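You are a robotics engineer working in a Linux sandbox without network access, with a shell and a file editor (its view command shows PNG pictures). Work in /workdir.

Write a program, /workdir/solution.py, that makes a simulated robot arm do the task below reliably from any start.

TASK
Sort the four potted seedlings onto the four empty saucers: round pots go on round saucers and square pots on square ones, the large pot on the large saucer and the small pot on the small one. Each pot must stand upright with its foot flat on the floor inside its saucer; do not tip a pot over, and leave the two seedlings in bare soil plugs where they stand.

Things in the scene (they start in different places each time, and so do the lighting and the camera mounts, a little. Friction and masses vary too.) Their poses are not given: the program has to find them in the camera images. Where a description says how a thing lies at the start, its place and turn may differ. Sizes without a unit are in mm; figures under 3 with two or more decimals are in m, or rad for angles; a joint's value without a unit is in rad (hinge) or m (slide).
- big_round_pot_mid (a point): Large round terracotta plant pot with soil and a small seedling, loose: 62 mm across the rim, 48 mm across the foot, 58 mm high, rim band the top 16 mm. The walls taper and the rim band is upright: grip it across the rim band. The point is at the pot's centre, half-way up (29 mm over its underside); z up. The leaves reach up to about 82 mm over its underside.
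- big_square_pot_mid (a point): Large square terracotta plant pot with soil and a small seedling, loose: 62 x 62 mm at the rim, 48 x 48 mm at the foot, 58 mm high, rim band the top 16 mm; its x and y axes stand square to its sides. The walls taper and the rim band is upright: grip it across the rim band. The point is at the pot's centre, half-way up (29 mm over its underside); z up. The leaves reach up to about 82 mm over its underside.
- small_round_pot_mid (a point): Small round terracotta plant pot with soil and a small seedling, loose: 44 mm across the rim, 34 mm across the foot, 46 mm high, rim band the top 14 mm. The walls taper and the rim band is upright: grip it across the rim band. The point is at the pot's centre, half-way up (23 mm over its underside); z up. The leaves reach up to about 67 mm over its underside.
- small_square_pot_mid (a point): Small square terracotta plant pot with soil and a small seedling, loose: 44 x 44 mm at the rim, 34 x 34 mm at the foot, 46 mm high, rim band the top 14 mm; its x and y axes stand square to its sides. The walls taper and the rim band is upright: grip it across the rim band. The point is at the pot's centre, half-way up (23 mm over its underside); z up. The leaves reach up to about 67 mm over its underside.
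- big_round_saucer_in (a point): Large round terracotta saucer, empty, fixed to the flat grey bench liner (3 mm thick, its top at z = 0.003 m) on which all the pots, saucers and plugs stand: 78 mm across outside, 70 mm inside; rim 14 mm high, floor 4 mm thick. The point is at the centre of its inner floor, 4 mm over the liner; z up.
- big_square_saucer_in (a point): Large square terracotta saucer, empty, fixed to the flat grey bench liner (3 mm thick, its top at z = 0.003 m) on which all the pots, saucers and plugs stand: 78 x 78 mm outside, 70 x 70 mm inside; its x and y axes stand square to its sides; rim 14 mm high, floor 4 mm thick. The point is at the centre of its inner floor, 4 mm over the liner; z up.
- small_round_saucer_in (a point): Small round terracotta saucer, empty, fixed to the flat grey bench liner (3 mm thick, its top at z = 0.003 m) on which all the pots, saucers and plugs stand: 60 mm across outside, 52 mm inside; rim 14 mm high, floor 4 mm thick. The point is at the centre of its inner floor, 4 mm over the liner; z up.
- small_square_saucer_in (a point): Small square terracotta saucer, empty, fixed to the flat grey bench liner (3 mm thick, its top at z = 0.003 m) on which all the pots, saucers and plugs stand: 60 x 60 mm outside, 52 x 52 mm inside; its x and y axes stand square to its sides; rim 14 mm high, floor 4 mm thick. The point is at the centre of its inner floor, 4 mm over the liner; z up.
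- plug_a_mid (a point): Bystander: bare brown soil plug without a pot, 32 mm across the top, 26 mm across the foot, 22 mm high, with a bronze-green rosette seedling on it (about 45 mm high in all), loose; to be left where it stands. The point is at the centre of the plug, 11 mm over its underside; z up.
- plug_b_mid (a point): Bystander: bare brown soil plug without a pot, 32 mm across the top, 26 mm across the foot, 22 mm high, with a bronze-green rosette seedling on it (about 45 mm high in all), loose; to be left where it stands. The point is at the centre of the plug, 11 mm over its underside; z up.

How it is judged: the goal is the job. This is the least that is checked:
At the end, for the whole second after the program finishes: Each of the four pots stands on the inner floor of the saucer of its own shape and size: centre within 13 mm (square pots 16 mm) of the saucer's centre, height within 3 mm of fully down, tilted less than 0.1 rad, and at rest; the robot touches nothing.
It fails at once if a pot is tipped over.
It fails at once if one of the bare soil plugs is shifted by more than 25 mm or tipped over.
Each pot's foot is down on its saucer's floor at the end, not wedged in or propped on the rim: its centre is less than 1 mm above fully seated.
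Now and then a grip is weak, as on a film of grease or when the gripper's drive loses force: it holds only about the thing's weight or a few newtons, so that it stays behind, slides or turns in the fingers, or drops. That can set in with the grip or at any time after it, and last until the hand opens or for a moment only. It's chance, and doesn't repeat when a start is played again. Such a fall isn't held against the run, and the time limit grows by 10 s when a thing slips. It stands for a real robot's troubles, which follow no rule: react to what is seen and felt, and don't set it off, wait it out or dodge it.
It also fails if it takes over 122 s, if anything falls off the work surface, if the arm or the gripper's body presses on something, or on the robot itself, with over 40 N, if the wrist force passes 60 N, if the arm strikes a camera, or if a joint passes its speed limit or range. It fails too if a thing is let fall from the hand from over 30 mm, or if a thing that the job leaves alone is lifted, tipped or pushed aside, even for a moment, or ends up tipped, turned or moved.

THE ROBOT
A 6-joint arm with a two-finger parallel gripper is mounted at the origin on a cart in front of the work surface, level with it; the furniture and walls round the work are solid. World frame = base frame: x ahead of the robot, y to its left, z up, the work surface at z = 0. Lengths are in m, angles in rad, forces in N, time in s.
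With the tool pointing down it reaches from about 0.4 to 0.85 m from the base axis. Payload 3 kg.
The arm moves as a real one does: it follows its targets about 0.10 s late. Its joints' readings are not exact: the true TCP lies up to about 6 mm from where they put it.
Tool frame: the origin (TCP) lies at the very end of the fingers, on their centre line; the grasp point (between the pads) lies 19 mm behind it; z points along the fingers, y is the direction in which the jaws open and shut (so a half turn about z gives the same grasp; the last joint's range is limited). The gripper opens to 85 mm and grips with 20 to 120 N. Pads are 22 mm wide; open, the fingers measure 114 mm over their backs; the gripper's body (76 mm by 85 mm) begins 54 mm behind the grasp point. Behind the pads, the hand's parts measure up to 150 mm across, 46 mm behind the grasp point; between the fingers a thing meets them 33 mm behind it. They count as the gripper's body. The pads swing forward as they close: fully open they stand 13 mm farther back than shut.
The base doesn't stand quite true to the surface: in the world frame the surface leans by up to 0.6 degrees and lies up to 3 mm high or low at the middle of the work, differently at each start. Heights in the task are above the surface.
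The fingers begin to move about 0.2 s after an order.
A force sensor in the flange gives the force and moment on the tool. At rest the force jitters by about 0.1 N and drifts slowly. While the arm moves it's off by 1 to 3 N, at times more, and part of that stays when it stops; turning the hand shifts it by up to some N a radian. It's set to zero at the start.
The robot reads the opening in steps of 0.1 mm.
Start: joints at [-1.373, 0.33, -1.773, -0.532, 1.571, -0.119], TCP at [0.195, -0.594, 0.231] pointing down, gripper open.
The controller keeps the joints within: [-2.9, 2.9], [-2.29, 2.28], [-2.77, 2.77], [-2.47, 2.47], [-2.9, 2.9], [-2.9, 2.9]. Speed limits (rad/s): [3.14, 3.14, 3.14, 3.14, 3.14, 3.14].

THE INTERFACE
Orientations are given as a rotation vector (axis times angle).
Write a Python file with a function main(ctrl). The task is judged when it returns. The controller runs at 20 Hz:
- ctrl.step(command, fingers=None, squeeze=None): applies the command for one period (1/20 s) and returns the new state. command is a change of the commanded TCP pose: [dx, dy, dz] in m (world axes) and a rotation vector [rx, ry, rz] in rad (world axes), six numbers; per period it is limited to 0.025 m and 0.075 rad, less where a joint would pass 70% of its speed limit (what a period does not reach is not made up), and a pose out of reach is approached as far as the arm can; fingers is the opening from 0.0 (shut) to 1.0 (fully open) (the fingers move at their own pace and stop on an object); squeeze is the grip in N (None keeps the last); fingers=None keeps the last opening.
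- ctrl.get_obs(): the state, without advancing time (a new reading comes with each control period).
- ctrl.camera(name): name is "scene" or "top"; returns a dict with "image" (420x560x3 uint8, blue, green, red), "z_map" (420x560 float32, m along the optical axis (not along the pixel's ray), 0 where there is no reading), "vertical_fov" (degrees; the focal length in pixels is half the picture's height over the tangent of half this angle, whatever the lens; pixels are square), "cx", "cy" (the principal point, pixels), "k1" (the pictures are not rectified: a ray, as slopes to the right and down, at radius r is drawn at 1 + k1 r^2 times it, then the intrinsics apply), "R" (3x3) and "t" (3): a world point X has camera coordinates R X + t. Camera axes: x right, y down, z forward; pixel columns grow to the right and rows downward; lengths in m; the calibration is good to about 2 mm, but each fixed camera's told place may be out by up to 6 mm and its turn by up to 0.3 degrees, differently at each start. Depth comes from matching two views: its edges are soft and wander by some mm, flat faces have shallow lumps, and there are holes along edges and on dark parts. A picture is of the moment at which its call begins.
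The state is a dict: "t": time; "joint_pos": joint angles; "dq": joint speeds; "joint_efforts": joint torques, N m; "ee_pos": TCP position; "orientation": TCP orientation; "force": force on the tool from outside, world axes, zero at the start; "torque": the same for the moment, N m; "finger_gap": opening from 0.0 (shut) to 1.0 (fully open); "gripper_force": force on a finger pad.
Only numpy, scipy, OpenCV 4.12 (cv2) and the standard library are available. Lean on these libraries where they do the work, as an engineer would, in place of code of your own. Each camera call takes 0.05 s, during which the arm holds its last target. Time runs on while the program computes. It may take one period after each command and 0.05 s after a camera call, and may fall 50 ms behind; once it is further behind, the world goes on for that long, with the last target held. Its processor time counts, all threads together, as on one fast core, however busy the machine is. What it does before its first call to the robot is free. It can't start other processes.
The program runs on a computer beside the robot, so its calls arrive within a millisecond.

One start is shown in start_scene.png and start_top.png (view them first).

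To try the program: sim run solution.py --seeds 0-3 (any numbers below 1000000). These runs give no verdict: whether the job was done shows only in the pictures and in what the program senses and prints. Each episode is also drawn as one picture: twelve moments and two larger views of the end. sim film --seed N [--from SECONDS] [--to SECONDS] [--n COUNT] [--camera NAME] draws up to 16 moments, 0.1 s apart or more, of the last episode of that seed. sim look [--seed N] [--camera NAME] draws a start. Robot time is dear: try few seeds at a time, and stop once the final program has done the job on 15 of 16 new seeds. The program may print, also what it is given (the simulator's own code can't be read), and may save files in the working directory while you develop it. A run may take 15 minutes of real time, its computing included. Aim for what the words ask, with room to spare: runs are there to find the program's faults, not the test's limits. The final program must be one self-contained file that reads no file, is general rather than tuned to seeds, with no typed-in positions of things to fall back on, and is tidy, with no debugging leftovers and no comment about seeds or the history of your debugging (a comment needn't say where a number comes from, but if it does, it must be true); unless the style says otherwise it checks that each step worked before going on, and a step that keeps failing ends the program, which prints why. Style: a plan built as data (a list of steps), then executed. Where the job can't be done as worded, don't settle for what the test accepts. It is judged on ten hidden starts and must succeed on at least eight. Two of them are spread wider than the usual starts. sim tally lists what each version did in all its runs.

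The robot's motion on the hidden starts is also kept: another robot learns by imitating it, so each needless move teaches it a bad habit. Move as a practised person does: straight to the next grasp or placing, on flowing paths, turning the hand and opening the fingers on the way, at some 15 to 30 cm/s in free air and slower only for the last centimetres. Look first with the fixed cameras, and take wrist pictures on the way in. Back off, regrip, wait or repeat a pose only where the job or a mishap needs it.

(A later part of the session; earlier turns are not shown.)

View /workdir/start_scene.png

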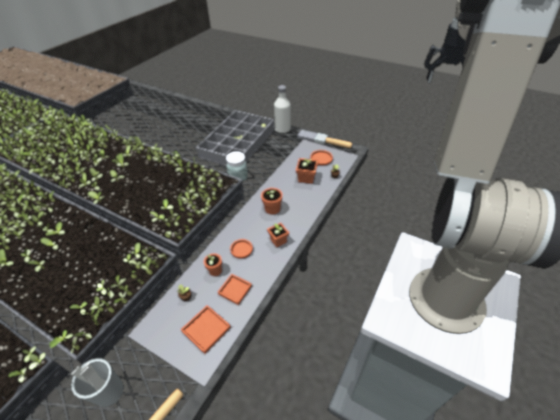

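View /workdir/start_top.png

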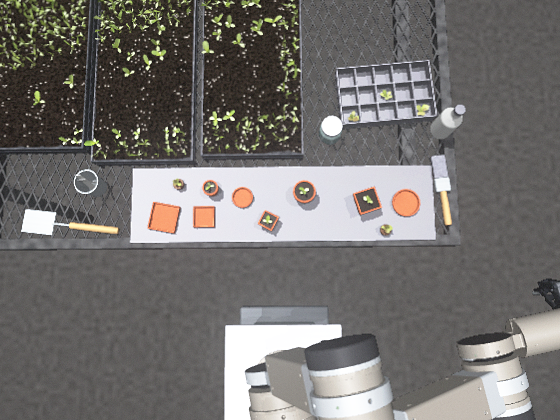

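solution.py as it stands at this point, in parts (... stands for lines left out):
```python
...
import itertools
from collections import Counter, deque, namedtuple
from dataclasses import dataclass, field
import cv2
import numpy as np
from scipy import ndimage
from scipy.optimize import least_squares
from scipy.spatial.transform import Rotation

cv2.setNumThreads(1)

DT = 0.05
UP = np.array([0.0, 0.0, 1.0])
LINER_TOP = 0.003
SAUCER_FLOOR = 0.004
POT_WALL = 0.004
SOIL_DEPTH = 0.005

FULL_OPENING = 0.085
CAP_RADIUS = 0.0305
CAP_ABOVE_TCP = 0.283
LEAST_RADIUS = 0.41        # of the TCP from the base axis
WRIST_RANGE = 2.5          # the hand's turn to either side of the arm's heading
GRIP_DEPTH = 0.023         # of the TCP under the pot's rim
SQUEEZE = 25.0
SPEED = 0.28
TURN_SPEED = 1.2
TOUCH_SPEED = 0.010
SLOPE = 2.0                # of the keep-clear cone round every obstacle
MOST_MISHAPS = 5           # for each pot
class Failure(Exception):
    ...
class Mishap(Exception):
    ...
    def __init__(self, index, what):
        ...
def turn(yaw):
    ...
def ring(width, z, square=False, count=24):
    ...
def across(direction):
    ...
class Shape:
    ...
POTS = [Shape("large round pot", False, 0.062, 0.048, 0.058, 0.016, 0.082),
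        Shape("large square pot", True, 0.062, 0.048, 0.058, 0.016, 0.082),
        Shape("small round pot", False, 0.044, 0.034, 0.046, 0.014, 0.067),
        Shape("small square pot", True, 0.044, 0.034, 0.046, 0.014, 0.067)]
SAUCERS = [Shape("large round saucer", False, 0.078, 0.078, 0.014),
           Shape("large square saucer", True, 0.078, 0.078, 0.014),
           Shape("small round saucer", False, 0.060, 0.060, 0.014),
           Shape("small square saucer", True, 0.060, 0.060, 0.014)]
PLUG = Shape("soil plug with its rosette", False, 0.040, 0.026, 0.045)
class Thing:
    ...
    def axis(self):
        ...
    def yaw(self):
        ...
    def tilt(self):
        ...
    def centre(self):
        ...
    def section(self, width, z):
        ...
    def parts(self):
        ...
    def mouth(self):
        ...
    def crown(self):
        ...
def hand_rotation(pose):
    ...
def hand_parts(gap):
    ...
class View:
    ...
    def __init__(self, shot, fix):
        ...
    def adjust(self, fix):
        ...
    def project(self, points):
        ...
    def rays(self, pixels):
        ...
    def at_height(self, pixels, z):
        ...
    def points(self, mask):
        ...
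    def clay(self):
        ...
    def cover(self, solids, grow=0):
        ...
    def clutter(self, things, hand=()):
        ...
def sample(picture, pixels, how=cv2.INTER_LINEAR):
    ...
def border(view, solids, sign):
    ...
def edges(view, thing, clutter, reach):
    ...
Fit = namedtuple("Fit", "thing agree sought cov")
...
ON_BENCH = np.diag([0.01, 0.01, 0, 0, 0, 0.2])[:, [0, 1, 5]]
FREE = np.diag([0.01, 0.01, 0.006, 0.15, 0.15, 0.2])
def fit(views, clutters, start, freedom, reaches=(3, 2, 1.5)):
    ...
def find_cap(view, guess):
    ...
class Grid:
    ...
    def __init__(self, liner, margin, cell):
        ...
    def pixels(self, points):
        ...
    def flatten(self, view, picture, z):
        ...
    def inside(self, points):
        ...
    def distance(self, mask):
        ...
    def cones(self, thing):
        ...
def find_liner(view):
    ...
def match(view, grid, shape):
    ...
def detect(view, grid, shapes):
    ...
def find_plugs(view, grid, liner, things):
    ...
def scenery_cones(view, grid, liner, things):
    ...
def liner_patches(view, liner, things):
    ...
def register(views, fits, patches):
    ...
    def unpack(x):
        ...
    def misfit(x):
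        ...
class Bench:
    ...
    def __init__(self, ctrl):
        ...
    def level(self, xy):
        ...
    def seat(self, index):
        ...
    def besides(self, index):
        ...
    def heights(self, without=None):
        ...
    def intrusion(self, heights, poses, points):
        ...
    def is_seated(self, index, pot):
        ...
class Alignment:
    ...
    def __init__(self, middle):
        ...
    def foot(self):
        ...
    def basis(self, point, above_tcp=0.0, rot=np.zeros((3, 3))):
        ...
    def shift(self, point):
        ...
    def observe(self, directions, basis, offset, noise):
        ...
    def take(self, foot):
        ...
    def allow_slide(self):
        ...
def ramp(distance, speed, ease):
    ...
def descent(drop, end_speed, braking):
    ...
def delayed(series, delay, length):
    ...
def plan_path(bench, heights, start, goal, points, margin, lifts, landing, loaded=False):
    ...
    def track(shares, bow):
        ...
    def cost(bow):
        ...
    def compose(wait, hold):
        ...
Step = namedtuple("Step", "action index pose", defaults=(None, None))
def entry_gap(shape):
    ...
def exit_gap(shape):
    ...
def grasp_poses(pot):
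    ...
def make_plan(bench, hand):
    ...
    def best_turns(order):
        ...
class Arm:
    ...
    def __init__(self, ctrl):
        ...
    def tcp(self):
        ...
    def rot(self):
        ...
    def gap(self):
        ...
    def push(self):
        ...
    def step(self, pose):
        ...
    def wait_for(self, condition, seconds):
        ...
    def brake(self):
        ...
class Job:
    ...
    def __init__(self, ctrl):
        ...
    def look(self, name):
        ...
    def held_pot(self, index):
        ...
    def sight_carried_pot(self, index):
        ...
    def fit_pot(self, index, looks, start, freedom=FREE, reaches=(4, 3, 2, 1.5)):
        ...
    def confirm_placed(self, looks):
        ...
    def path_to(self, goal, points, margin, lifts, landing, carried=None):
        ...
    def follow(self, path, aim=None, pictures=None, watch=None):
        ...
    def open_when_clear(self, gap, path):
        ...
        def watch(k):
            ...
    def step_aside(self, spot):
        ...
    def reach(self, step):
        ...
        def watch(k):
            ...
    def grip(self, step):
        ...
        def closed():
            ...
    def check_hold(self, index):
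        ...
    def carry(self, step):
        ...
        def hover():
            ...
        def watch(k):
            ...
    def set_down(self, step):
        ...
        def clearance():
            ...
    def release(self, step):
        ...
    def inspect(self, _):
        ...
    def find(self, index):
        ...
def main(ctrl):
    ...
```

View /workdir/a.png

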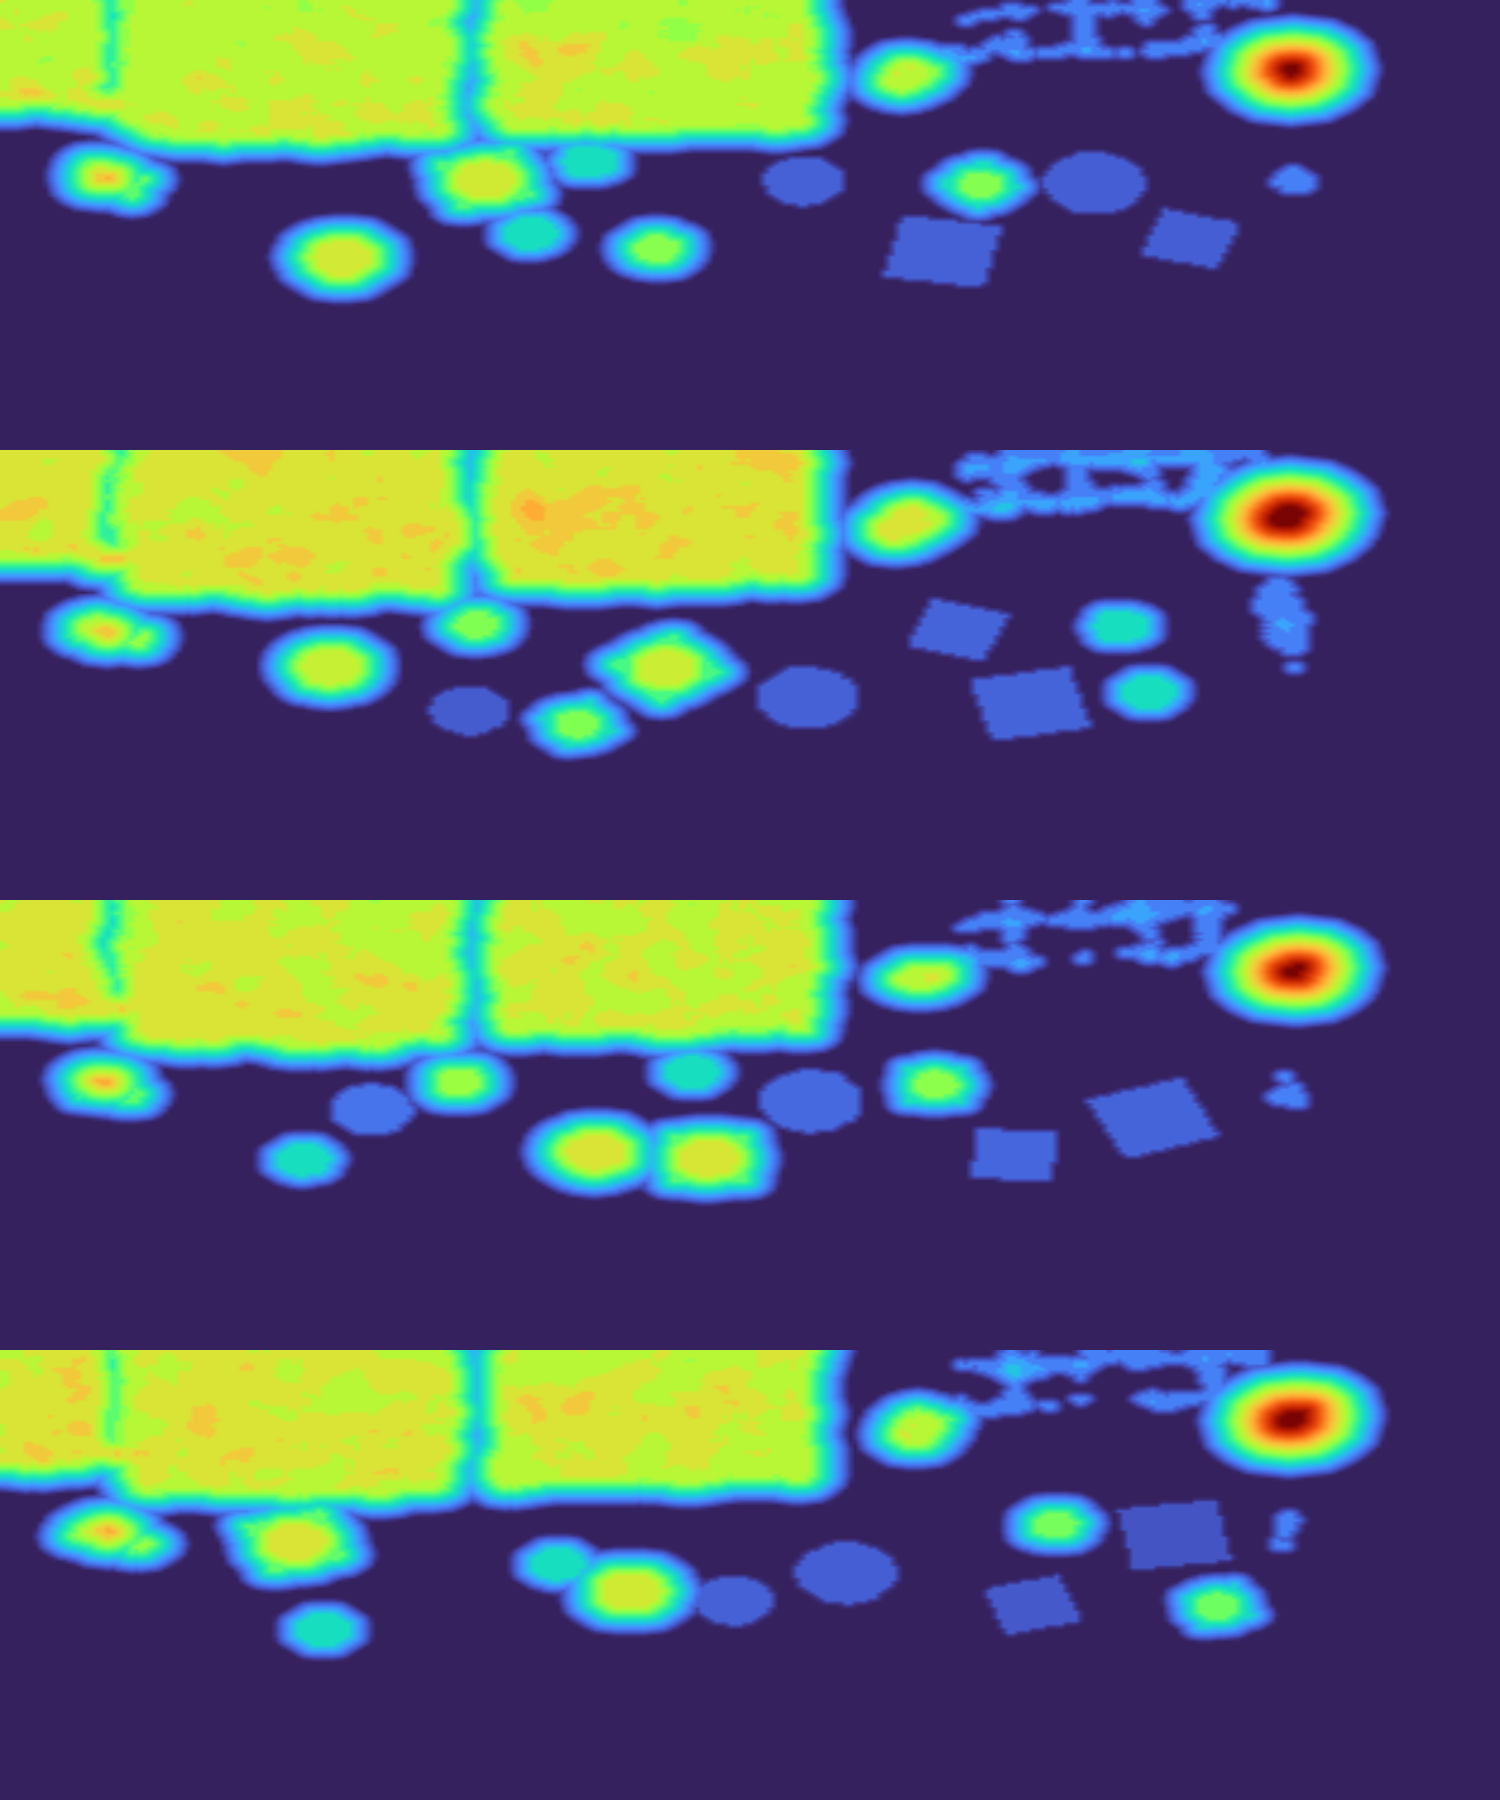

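```bash
cd /workdir; sed -i 's/^POT_WALL = 0.004/POT_WALL = 0.005/; s/^SOIL_DEPTH = 0.005/SOIL_DEPTH = 0.007/' solution.py
mkdir -p logs; cat > hook.py <<'E'

# ---- dev harness
import pickle
_main=main
LOG={'obs':[],'pics':[],'ev':[]};CUR={}
np.set_printoptions(precision=1,suppress=True,linewidth=200)
VERB=False
def ev(*a,show=True):
    s='%.2f '%CUR['t']+' '.join(str(x) for x in a);LOG['ev'].append(s)
    if show or VERB:print(s)
class W:
    def __init__(s,c):s.c=c
    def get_obs(s):return s.c.get_obs()
    def step(s,cmd,**k):
        o=s.c.step(cmd,**k);CUR['t']=o['t'];LOG['obs'].append(dict(o,cmd=CUR['job'].arm.pose.copy(),act=CUR['act']));return o
    def camera(s,n):
        o=s.c.get_obs();c=s.c.camera(n);d=dict(c)
        if len(LOG['pics'])>1:d['z_map']=None
        d['image']=cv2.imencode('.png',c['image'],[cv2.IMWRITE_PNG_COMPRESSION,0])[1] if 0 else c['image']
        if len(LOG['pics'])<75:LOG['pics'].append((n,o,d,CUR.get('act')))
        return c
def wrapa(name):
    f=getattr(Job,name)
    def g(self,step,*a):
        CUR['job']=self;CUR['act']=name;n=len(LOG['obs'])
        try:return f(self,step,*a)
        finally:
            i=step if isinstance(step,int) else step.index;O=LOG['obs'][n:]
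            if name=='grip':ev(name,i,'gap %.1f F %.0f'%(self.arm.gap*1e3,self.arm.obs['gripper_force']),'shift',self.align.shift(self.arm.tcp)*1e3,'foot',self.align.foot*1e3,'moved',(self.held_pot(i).pos-self.bench.pots[i].pos)*1e3 if self.held_rot is not None else '')
            elif name=='carry' and O:ev(name,i,'minF %.0f'%min(o['gripper_force'] for o in O),'foot',self.align.foot*1e3,'apex %.0f'%(1e3*max(o['ee_pos'][2] for o in O)))
            elif name=='set_down':ev(name,i,'n',len(O),'push %.1f'%self.arm.push,'off',(self.held_pot(i).pos-self.bench.seat(i).pos)*1e3)
            else:ev(name,i,show=False)
    setattr(Job,name,g)
for n in('reach','grip','carry','set_down','release','inspect','find'):wrapa(n)
_ob=Alignment.observe
def ob(self,D,B,off,noise):
    x=self.x.copy();_ob(self,D,B,off,noise)
    ev('   obs','pot' if B[:,9:].any() else 'cap',D.T@D@(off-B@x)*1e3,'REJECT' if (x==self.x).all() else '',show=bool((x==self.x).all()))
Alignment.observe=ob
_fc=find_cap
def find_cap(v,g):
    r=_fc(v,g)
    if r is None:ev('   no cap',v.eye[2].round(1),show=False)
    return r
_cp=Job.confirm_placed
def cp(self,looks):
    w=self.bench.placed-self.bench.confirmed;fp=self.fit_pot;R={}
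    def rec(i,*a):R[i]=fp(i,*a);return R[i]
    self.fit_pot=rec
    try:_cp(self,looks)
    finally:del self.fit_pot
    for i,f in R.items():ev('  check',i,i in self.bench.confirmed,(f.thing.pos-self.bench.seat(i).pos)*1e3,'tilt %.2f'%f.thing.tilt,f.agree,f.sought,show=i in self.bench.confirmed or CUR['act']=='inspect')
Job.confirm_placed=cp
def main(ctrl):
    CUR['t']=0
    try:_main(W(ctrl))
    finally:
        tag='%04d'%int(abs(LOG['pics'][0][2]['t'][1])*1e6%1e4);print('log',tag)
        if 'job' in CUR:
            b=CUR['job'].bench;LOG['fixes']=b.fixes;LOG['things']=[(t.pos,t.rot) for t in b.pots+b.saucers]
        pickle.dump(LOG,open('/workdir/logs/%s.pkl'%tag,'wb'))
E
cat > go.sh <<'E'
cat solution.py hook.py > dev.py; sim run dev.py --seeds $1
E
sh go.sh 0-1
```

```text
seed 0: ran (23.34 s, 0.34 s of it while the program computed)
  peaks (forces smoothed over 0.04 s; joint_speed as a share of its limit): {'wrist_N': 11.97, 'joint_speed': 0.49}
  printed:
    3.54 grip 3 gap 43.4 F 26 shift [-3.9 -1.   1.2] foot [ 1.3  0.5 24.1] moved [-2.  -0.5  0. ]
    5.19 carry 3 minF 26 foot [ 1.4  0.5 25.8] apex 61
    5.64 set_down 3 n 9 push 11.5 off [-2.3  0.7 -1.9]
    8.94 grip 2 gap 43.0 F 25 shift [-3.1 -1.4  1.6] foot [ 0.4  0.2 23.7] moved [0.3 0.8 0. ]
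    10.44 carry 2 minF 25 foot [ 0.1  0.3 26.1] apex 65
    10.99 set_down 2 n 11 push 8.2 off [-1.  -0.5 -2.2]
    12.84   check 2 True [-0.8 -0.1 -0.7] tilt 0.03 [26 48] [26 48]
    12.84   check 3 True [-2.5  3.2 -0.7] tilt 0.04 [31 27] [31 33]
    13.24 grip 0 gap 60.8 F 26 shift [-3.5 -1.6  1.9] foot [-1.   0.3 36.2] moved [-0.8 -0.9  0. ]
    15.14 carry 0 minF 26 foot [-1.1  0.4 37.9] apex 114
    15.64 set_down 0 n 10 push 8.5 off [-0.  -0.5 -1.5]
    17.69 grip 1 gap 61.2 F 27 shift [-4.2 -1.4  2.1] foot [ 1.8  0.4 36.3] moved [-0.9 -0.1  0.1]
    20.19 carry 1 minF 27 foot [ 1.8  0.4 36.6] apex 128
    20.59 set_down 1 n 8 push 10.5 off [ 0.8 -2.9  0.3]
    21.89   check 0 True [0.2 1.1 0.1] tilt 0.01 [39 50] [39 56]
    21.89   check 1 True [ 0.5 -0.7 -1.5] tilt 0.04 [67 37] [67 55]
    All four pots are seen seated in their saucers.
    log 3247
seed 1: ran (26.02 s, 0.23 s of it while the program computed)
  peaks (forces smoothed over 0.04 s; joint_speed as a share of its limit): {'wrist_N': 11.51, 'joint_speed': 0.46}
  printed:
    4.08 grip 2 gap 42.8 F 25 shift [-1.5  1.8  2.1] foot [ 1.3  0.7 25.4] moved [-1.2 -0.4  0.1]
    5.83 carry 2 minF 26 foot [ 2.   0.8 26.1] apex 64
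    6.22 set_down 2 n 8 push 8.0 off [ 0.6 -1.7 -0.3]
    8.38   check 2 True [ 0.9  0.9 -0.6] tilt 0.02 [25 24] [25 33]
    8.78 grip 1 gap 61.2 F 28 shift [-3.   1.2  1.7] foot [ 0.5  0.5 35.6] moved [-0.4  0.1  0. ]
    11.38 carry 1 minF 28 foot [ 1.4  0.7 38.3] apex 101
    11.82 set_down 1 n 9 push 8.1 off [-2.3 -1.1 -1. ]
    15.22 grip 0 gap 60.8 F 27 shift [-3.3  1.1  2.1] foot [ 0.4  0.1 35.6] moved [1.7 1.  0. ]
    18.68 carry 0 minF 27 foot [ 0.8 -0.3 37.9] apex 127
    19.12 set_down 0 n 9 push 6.4 off [-0.6 -2.1 -0.9]
    21.02 grip 3 gap 43.4 F 26 shift [-2.8  3.4  1.3] foot [ 1.1 -0.6 24.3] moved [0.8 1.  0.1]
    22.88 carry 3 minF 26 foot [ 0.9 -0.7 26.4] apex 84
    23.32 set_down 3 n 9 push 9.3 off [ 0.  -2.2 -1. ]
    24.62   check 0 True [-0.2  4.1  0.3] tilt 0.05 [40 42] [40 47]
    24.62   check 1 True [-2.7  4.  -0.8] tilt 0.05 [50 56] [50 69]
    24.62   check 3 True [ 2.4 -0.4  1. ] tilt 0.03 [32 32] [32 40]
    All four pots are seen seated in their saucers.
    log 0288
seed 0 drawn, picture: /workdir/pics/film_7_0.png
seed 1 drawn, picture: /workdir/pics/film_7_1.png
2 run
```

View /workdir/pics/film_7_1.png

```bash
cd /workdir; cat > pl.py <<'E'
import pickle,sys,numpy as np,cv2
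L=pickle.load(open('logs/%s.pkl'%sys.argv[1],'rb'))
if len(sys.argv)>2:print('\n'.join(L['ev']))
O=L['obs'];t=np.array([o['t'] for o in O]);P=np.array([o['ee_pos'] for o in O]);C=np.array([o['cmd'] for o in O])
V=np.r_[0,np.linalg.norm(np.diff(P,axis=0),axis=1)/np.diff(t)]
im=np.full((1400,1700,3),255,'u1')
def line(x,y,c):cv2.polylines(im,[np.c_[x,y].astype(np.int32)],False,c,1,cv2.LINE_AA)
X=t/t[-1]*1690
line(X,250-V*600,(0,0,0));line(X,250-.3*600+0*X,(200,200,200));line(X,250+0*X,(200,200,200))
line(X,500-P[:,2]*1000,(255,0,0));line(X,500-np.array([o['finger_gap'] for o in O])*85,(0,150,0));line(X,600-np.array([o['force'][2] for o in O])*5,(0,0,255));line(X,700-np.array([o['gripper_force'] for o in O])*2,(150,0,150));line(X,400-C[:,3]*50,(0,150,200))
for s in range(int(t[-1])+1):cv2.putText(im,str(s),(int(s/t[-1]*1690),15),0,.4,0)
line(700-P[:,1]*1600,1080-P[:,2]*1600,(255,0,0));line(700-P[:,1]*1600,1400-(P[:,0]-.38)*1400,(0,0,255))
cv2.imwrite('a.png',im)
E
python3 pl.py 0288 v
```

View /workdir/a.png

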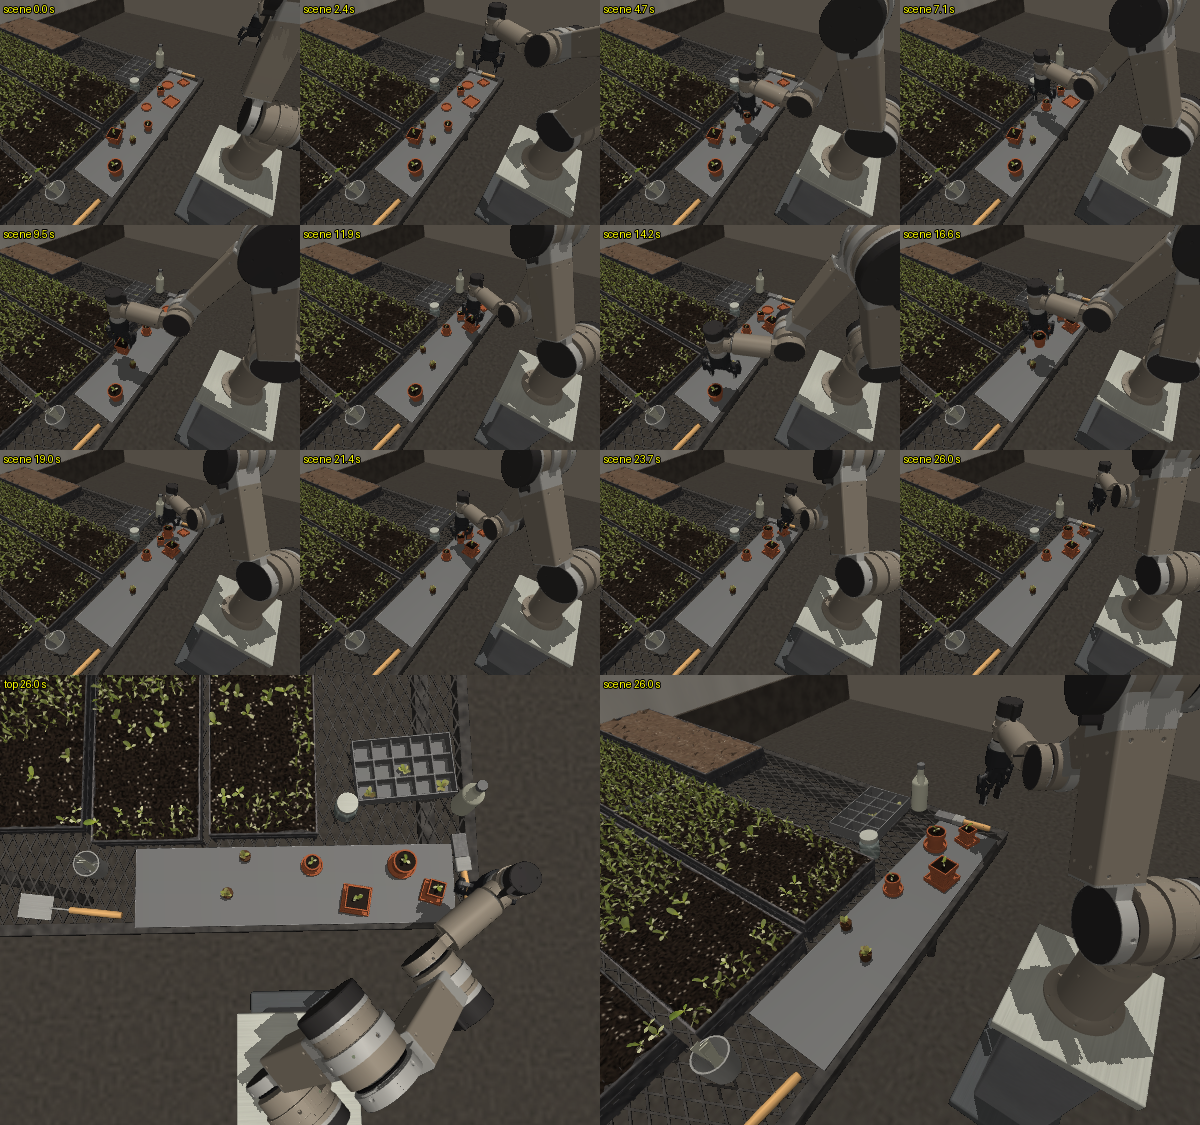

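```text
2.77    obs cap [1.1 0.4 0.3] 
2.98    obs cap [-0.   1.8 -0. ] 
3.62 reach 2
3.67    obs cap [-0.1  1.   0.1] 
3.67    obs cap [ 1.4 -0.4  1.4] 
4.08    obs cap [ 0.7 -0.   0.5] 
4.08    obs pot [ 0.4 -1.3 -2.5] 
4.08    obs pot [-4.5 -1.6  0. ] 
4.08 grip 2 gap 42.8 F 25 shift [-1.5  1.8  2.1] foot [ 1.3  0.7 25.4] moved [-1.2 -0.4  0.1]
4.83    obs cap [0.6 0.1 0.3] 
4.83    obs pot [-1.2 -0.8 -0. ] 
5.03    obs cap [-0.9  0.1 -0.2] 
5.83 carry 2 minF 26 foot [ 2.   0.8 26.1] apex 64
6.22 set_down 2 n 8 push 8.0 off [ 0.6 -1.7 -0.3]
6.47 release 2
7.47    obs cap [-0.9 -0.4 -0.6] 
7.67    obs cap [-0.9 -0.2 -0.3] 
8.32 reach 1
8.38    obs cap [-1.2  0.2 -0.2] 
8.38    obs cap [-0.7 -0.4 -0.4] 
8.38   check 2 True [ 0.9  0.9 -0.6] tilt 0.02 [25 24] [25 33]
8.78    obs cap [-0.6 -0.4 -0.3] 
8.78    obs pot [ 0.2 -0.7 -0.6] 
8.78    obs pot [-2.2 -0.3  0. ] 
8.78 grip 1 gap 61.2 F 28 shift [-3.   1.2  1.7] foot [ 0.5  0.5 35.6] moved [-0.4  0.1  0. ]
10.43    obs cap [-1.  -0.4 -0.2] 
10.43    obs pot [-1.7  0.5 -1.3] 
10.62    obs cap [-0.3  0.2 -0.1] 
11.38 carry 1 minF 28 foot [ 1.4  0.7 38.3] apex 101
11.82 set_down 1 n 9 push 8.1 off [-2.3 -1.1 -1. ]
12.07 release 1
13.93    obs cap [0.1 0.1 0. ] 
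14.12    obs cap [-0.2  0.2  0. ] 
14.78 reach 0
14.82    obs cap [-0.  -0.7 -0.2] 
14.82    obs cap [-0.2 -0.5  0.1] 
14.82   check 1 False [-1.8  3.  -0.8] tilt 0.03 [50 37] [50 64]
15.22    obs cap [-0.2 -0.5  0.1] 
15.22    obs pot [ 0.3 -0.5 -0.7] 
15.22    obs pot [-0.3 -0.1  0. ] 
15.22 grip 0 gap 60.8 F 27 shift [-3.3  1.1  2.1] foot [ 0.4  0.1 35.6] moved [1.7 1.  0. ]
17.77    obs cap [ 0.2  0.6 -1.1] 
17.77    obs pot [ 0.9  1.8 -1.6] 
17.98    obs cap [-0.9  0.8 -0.4] 
18.68 carry 0 minF 27 foot [ 0.8 -0.3 37.9] apex 127
19.12 set_down 0 n 9 push 6.4 off [-0.6 -2.1 -0.9]
19.38 release 0
19.73    obs cap [-0.6 -0.3 -0. ] 
19.93    obs cap [-0.8 -0.2 -0.1] 
20.57 reach 3
20.62    obs cap [-0.3 -0.3 -0. ] 
20.62    obs cap [-0.5 -0.3  0. ] 
20.62   check 0 False [-0.1  1.  -0.4] tilt 0.01 [31  0] [31  0]
20.62   check 1 False [ 0.4 -4.6 -7.8] tilt 0.03 [ 1 58] [50 67]
21.02    obs cap [-0.5 -0.4  0.2] 
21.02    obs pot [ 0.7 -0.9 -1.4] 
21.02    obs pot [1.7 2.2 0. ] 
21.02 grip 3 gap 43.4 F 26 shift [-2.8  3.4  1.3] foot [ 1.1 -0.6 24.3] moved [0.8 1.  0.1]
21.98    obs cap [-1.1 -0.2 -0.5] 
21.98    obs pot [-0.6  1.  -1.6] 
22.18    obs cap [ 0.7 -0.1  0.2] 
22.88 carry 3 minF 26 foot [ 0.9 -0.7 26.4] apex 84
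23.32 set_down 3 n 9 push 9.3 off [ 0.  -2.2 -1. ]
23.57 release 3
24.62    obs cap [ 0.2  0.8 -0.3] 
24.62    obs cap [-0.6  0.3 -1.7] 
24.62   check 0 True [-0.2  4.1  0.3] tilt 0.05 [40 42] [40 47]
24.62   check 1 True [-2.7  4.  -0.8] tilt 0.05 [50 56] [50 69]
24.62   check 3 True [ 2.4 -0.4  1. ] tilt 0.03 [32 32] [32 40]
24.62 inspect None
```

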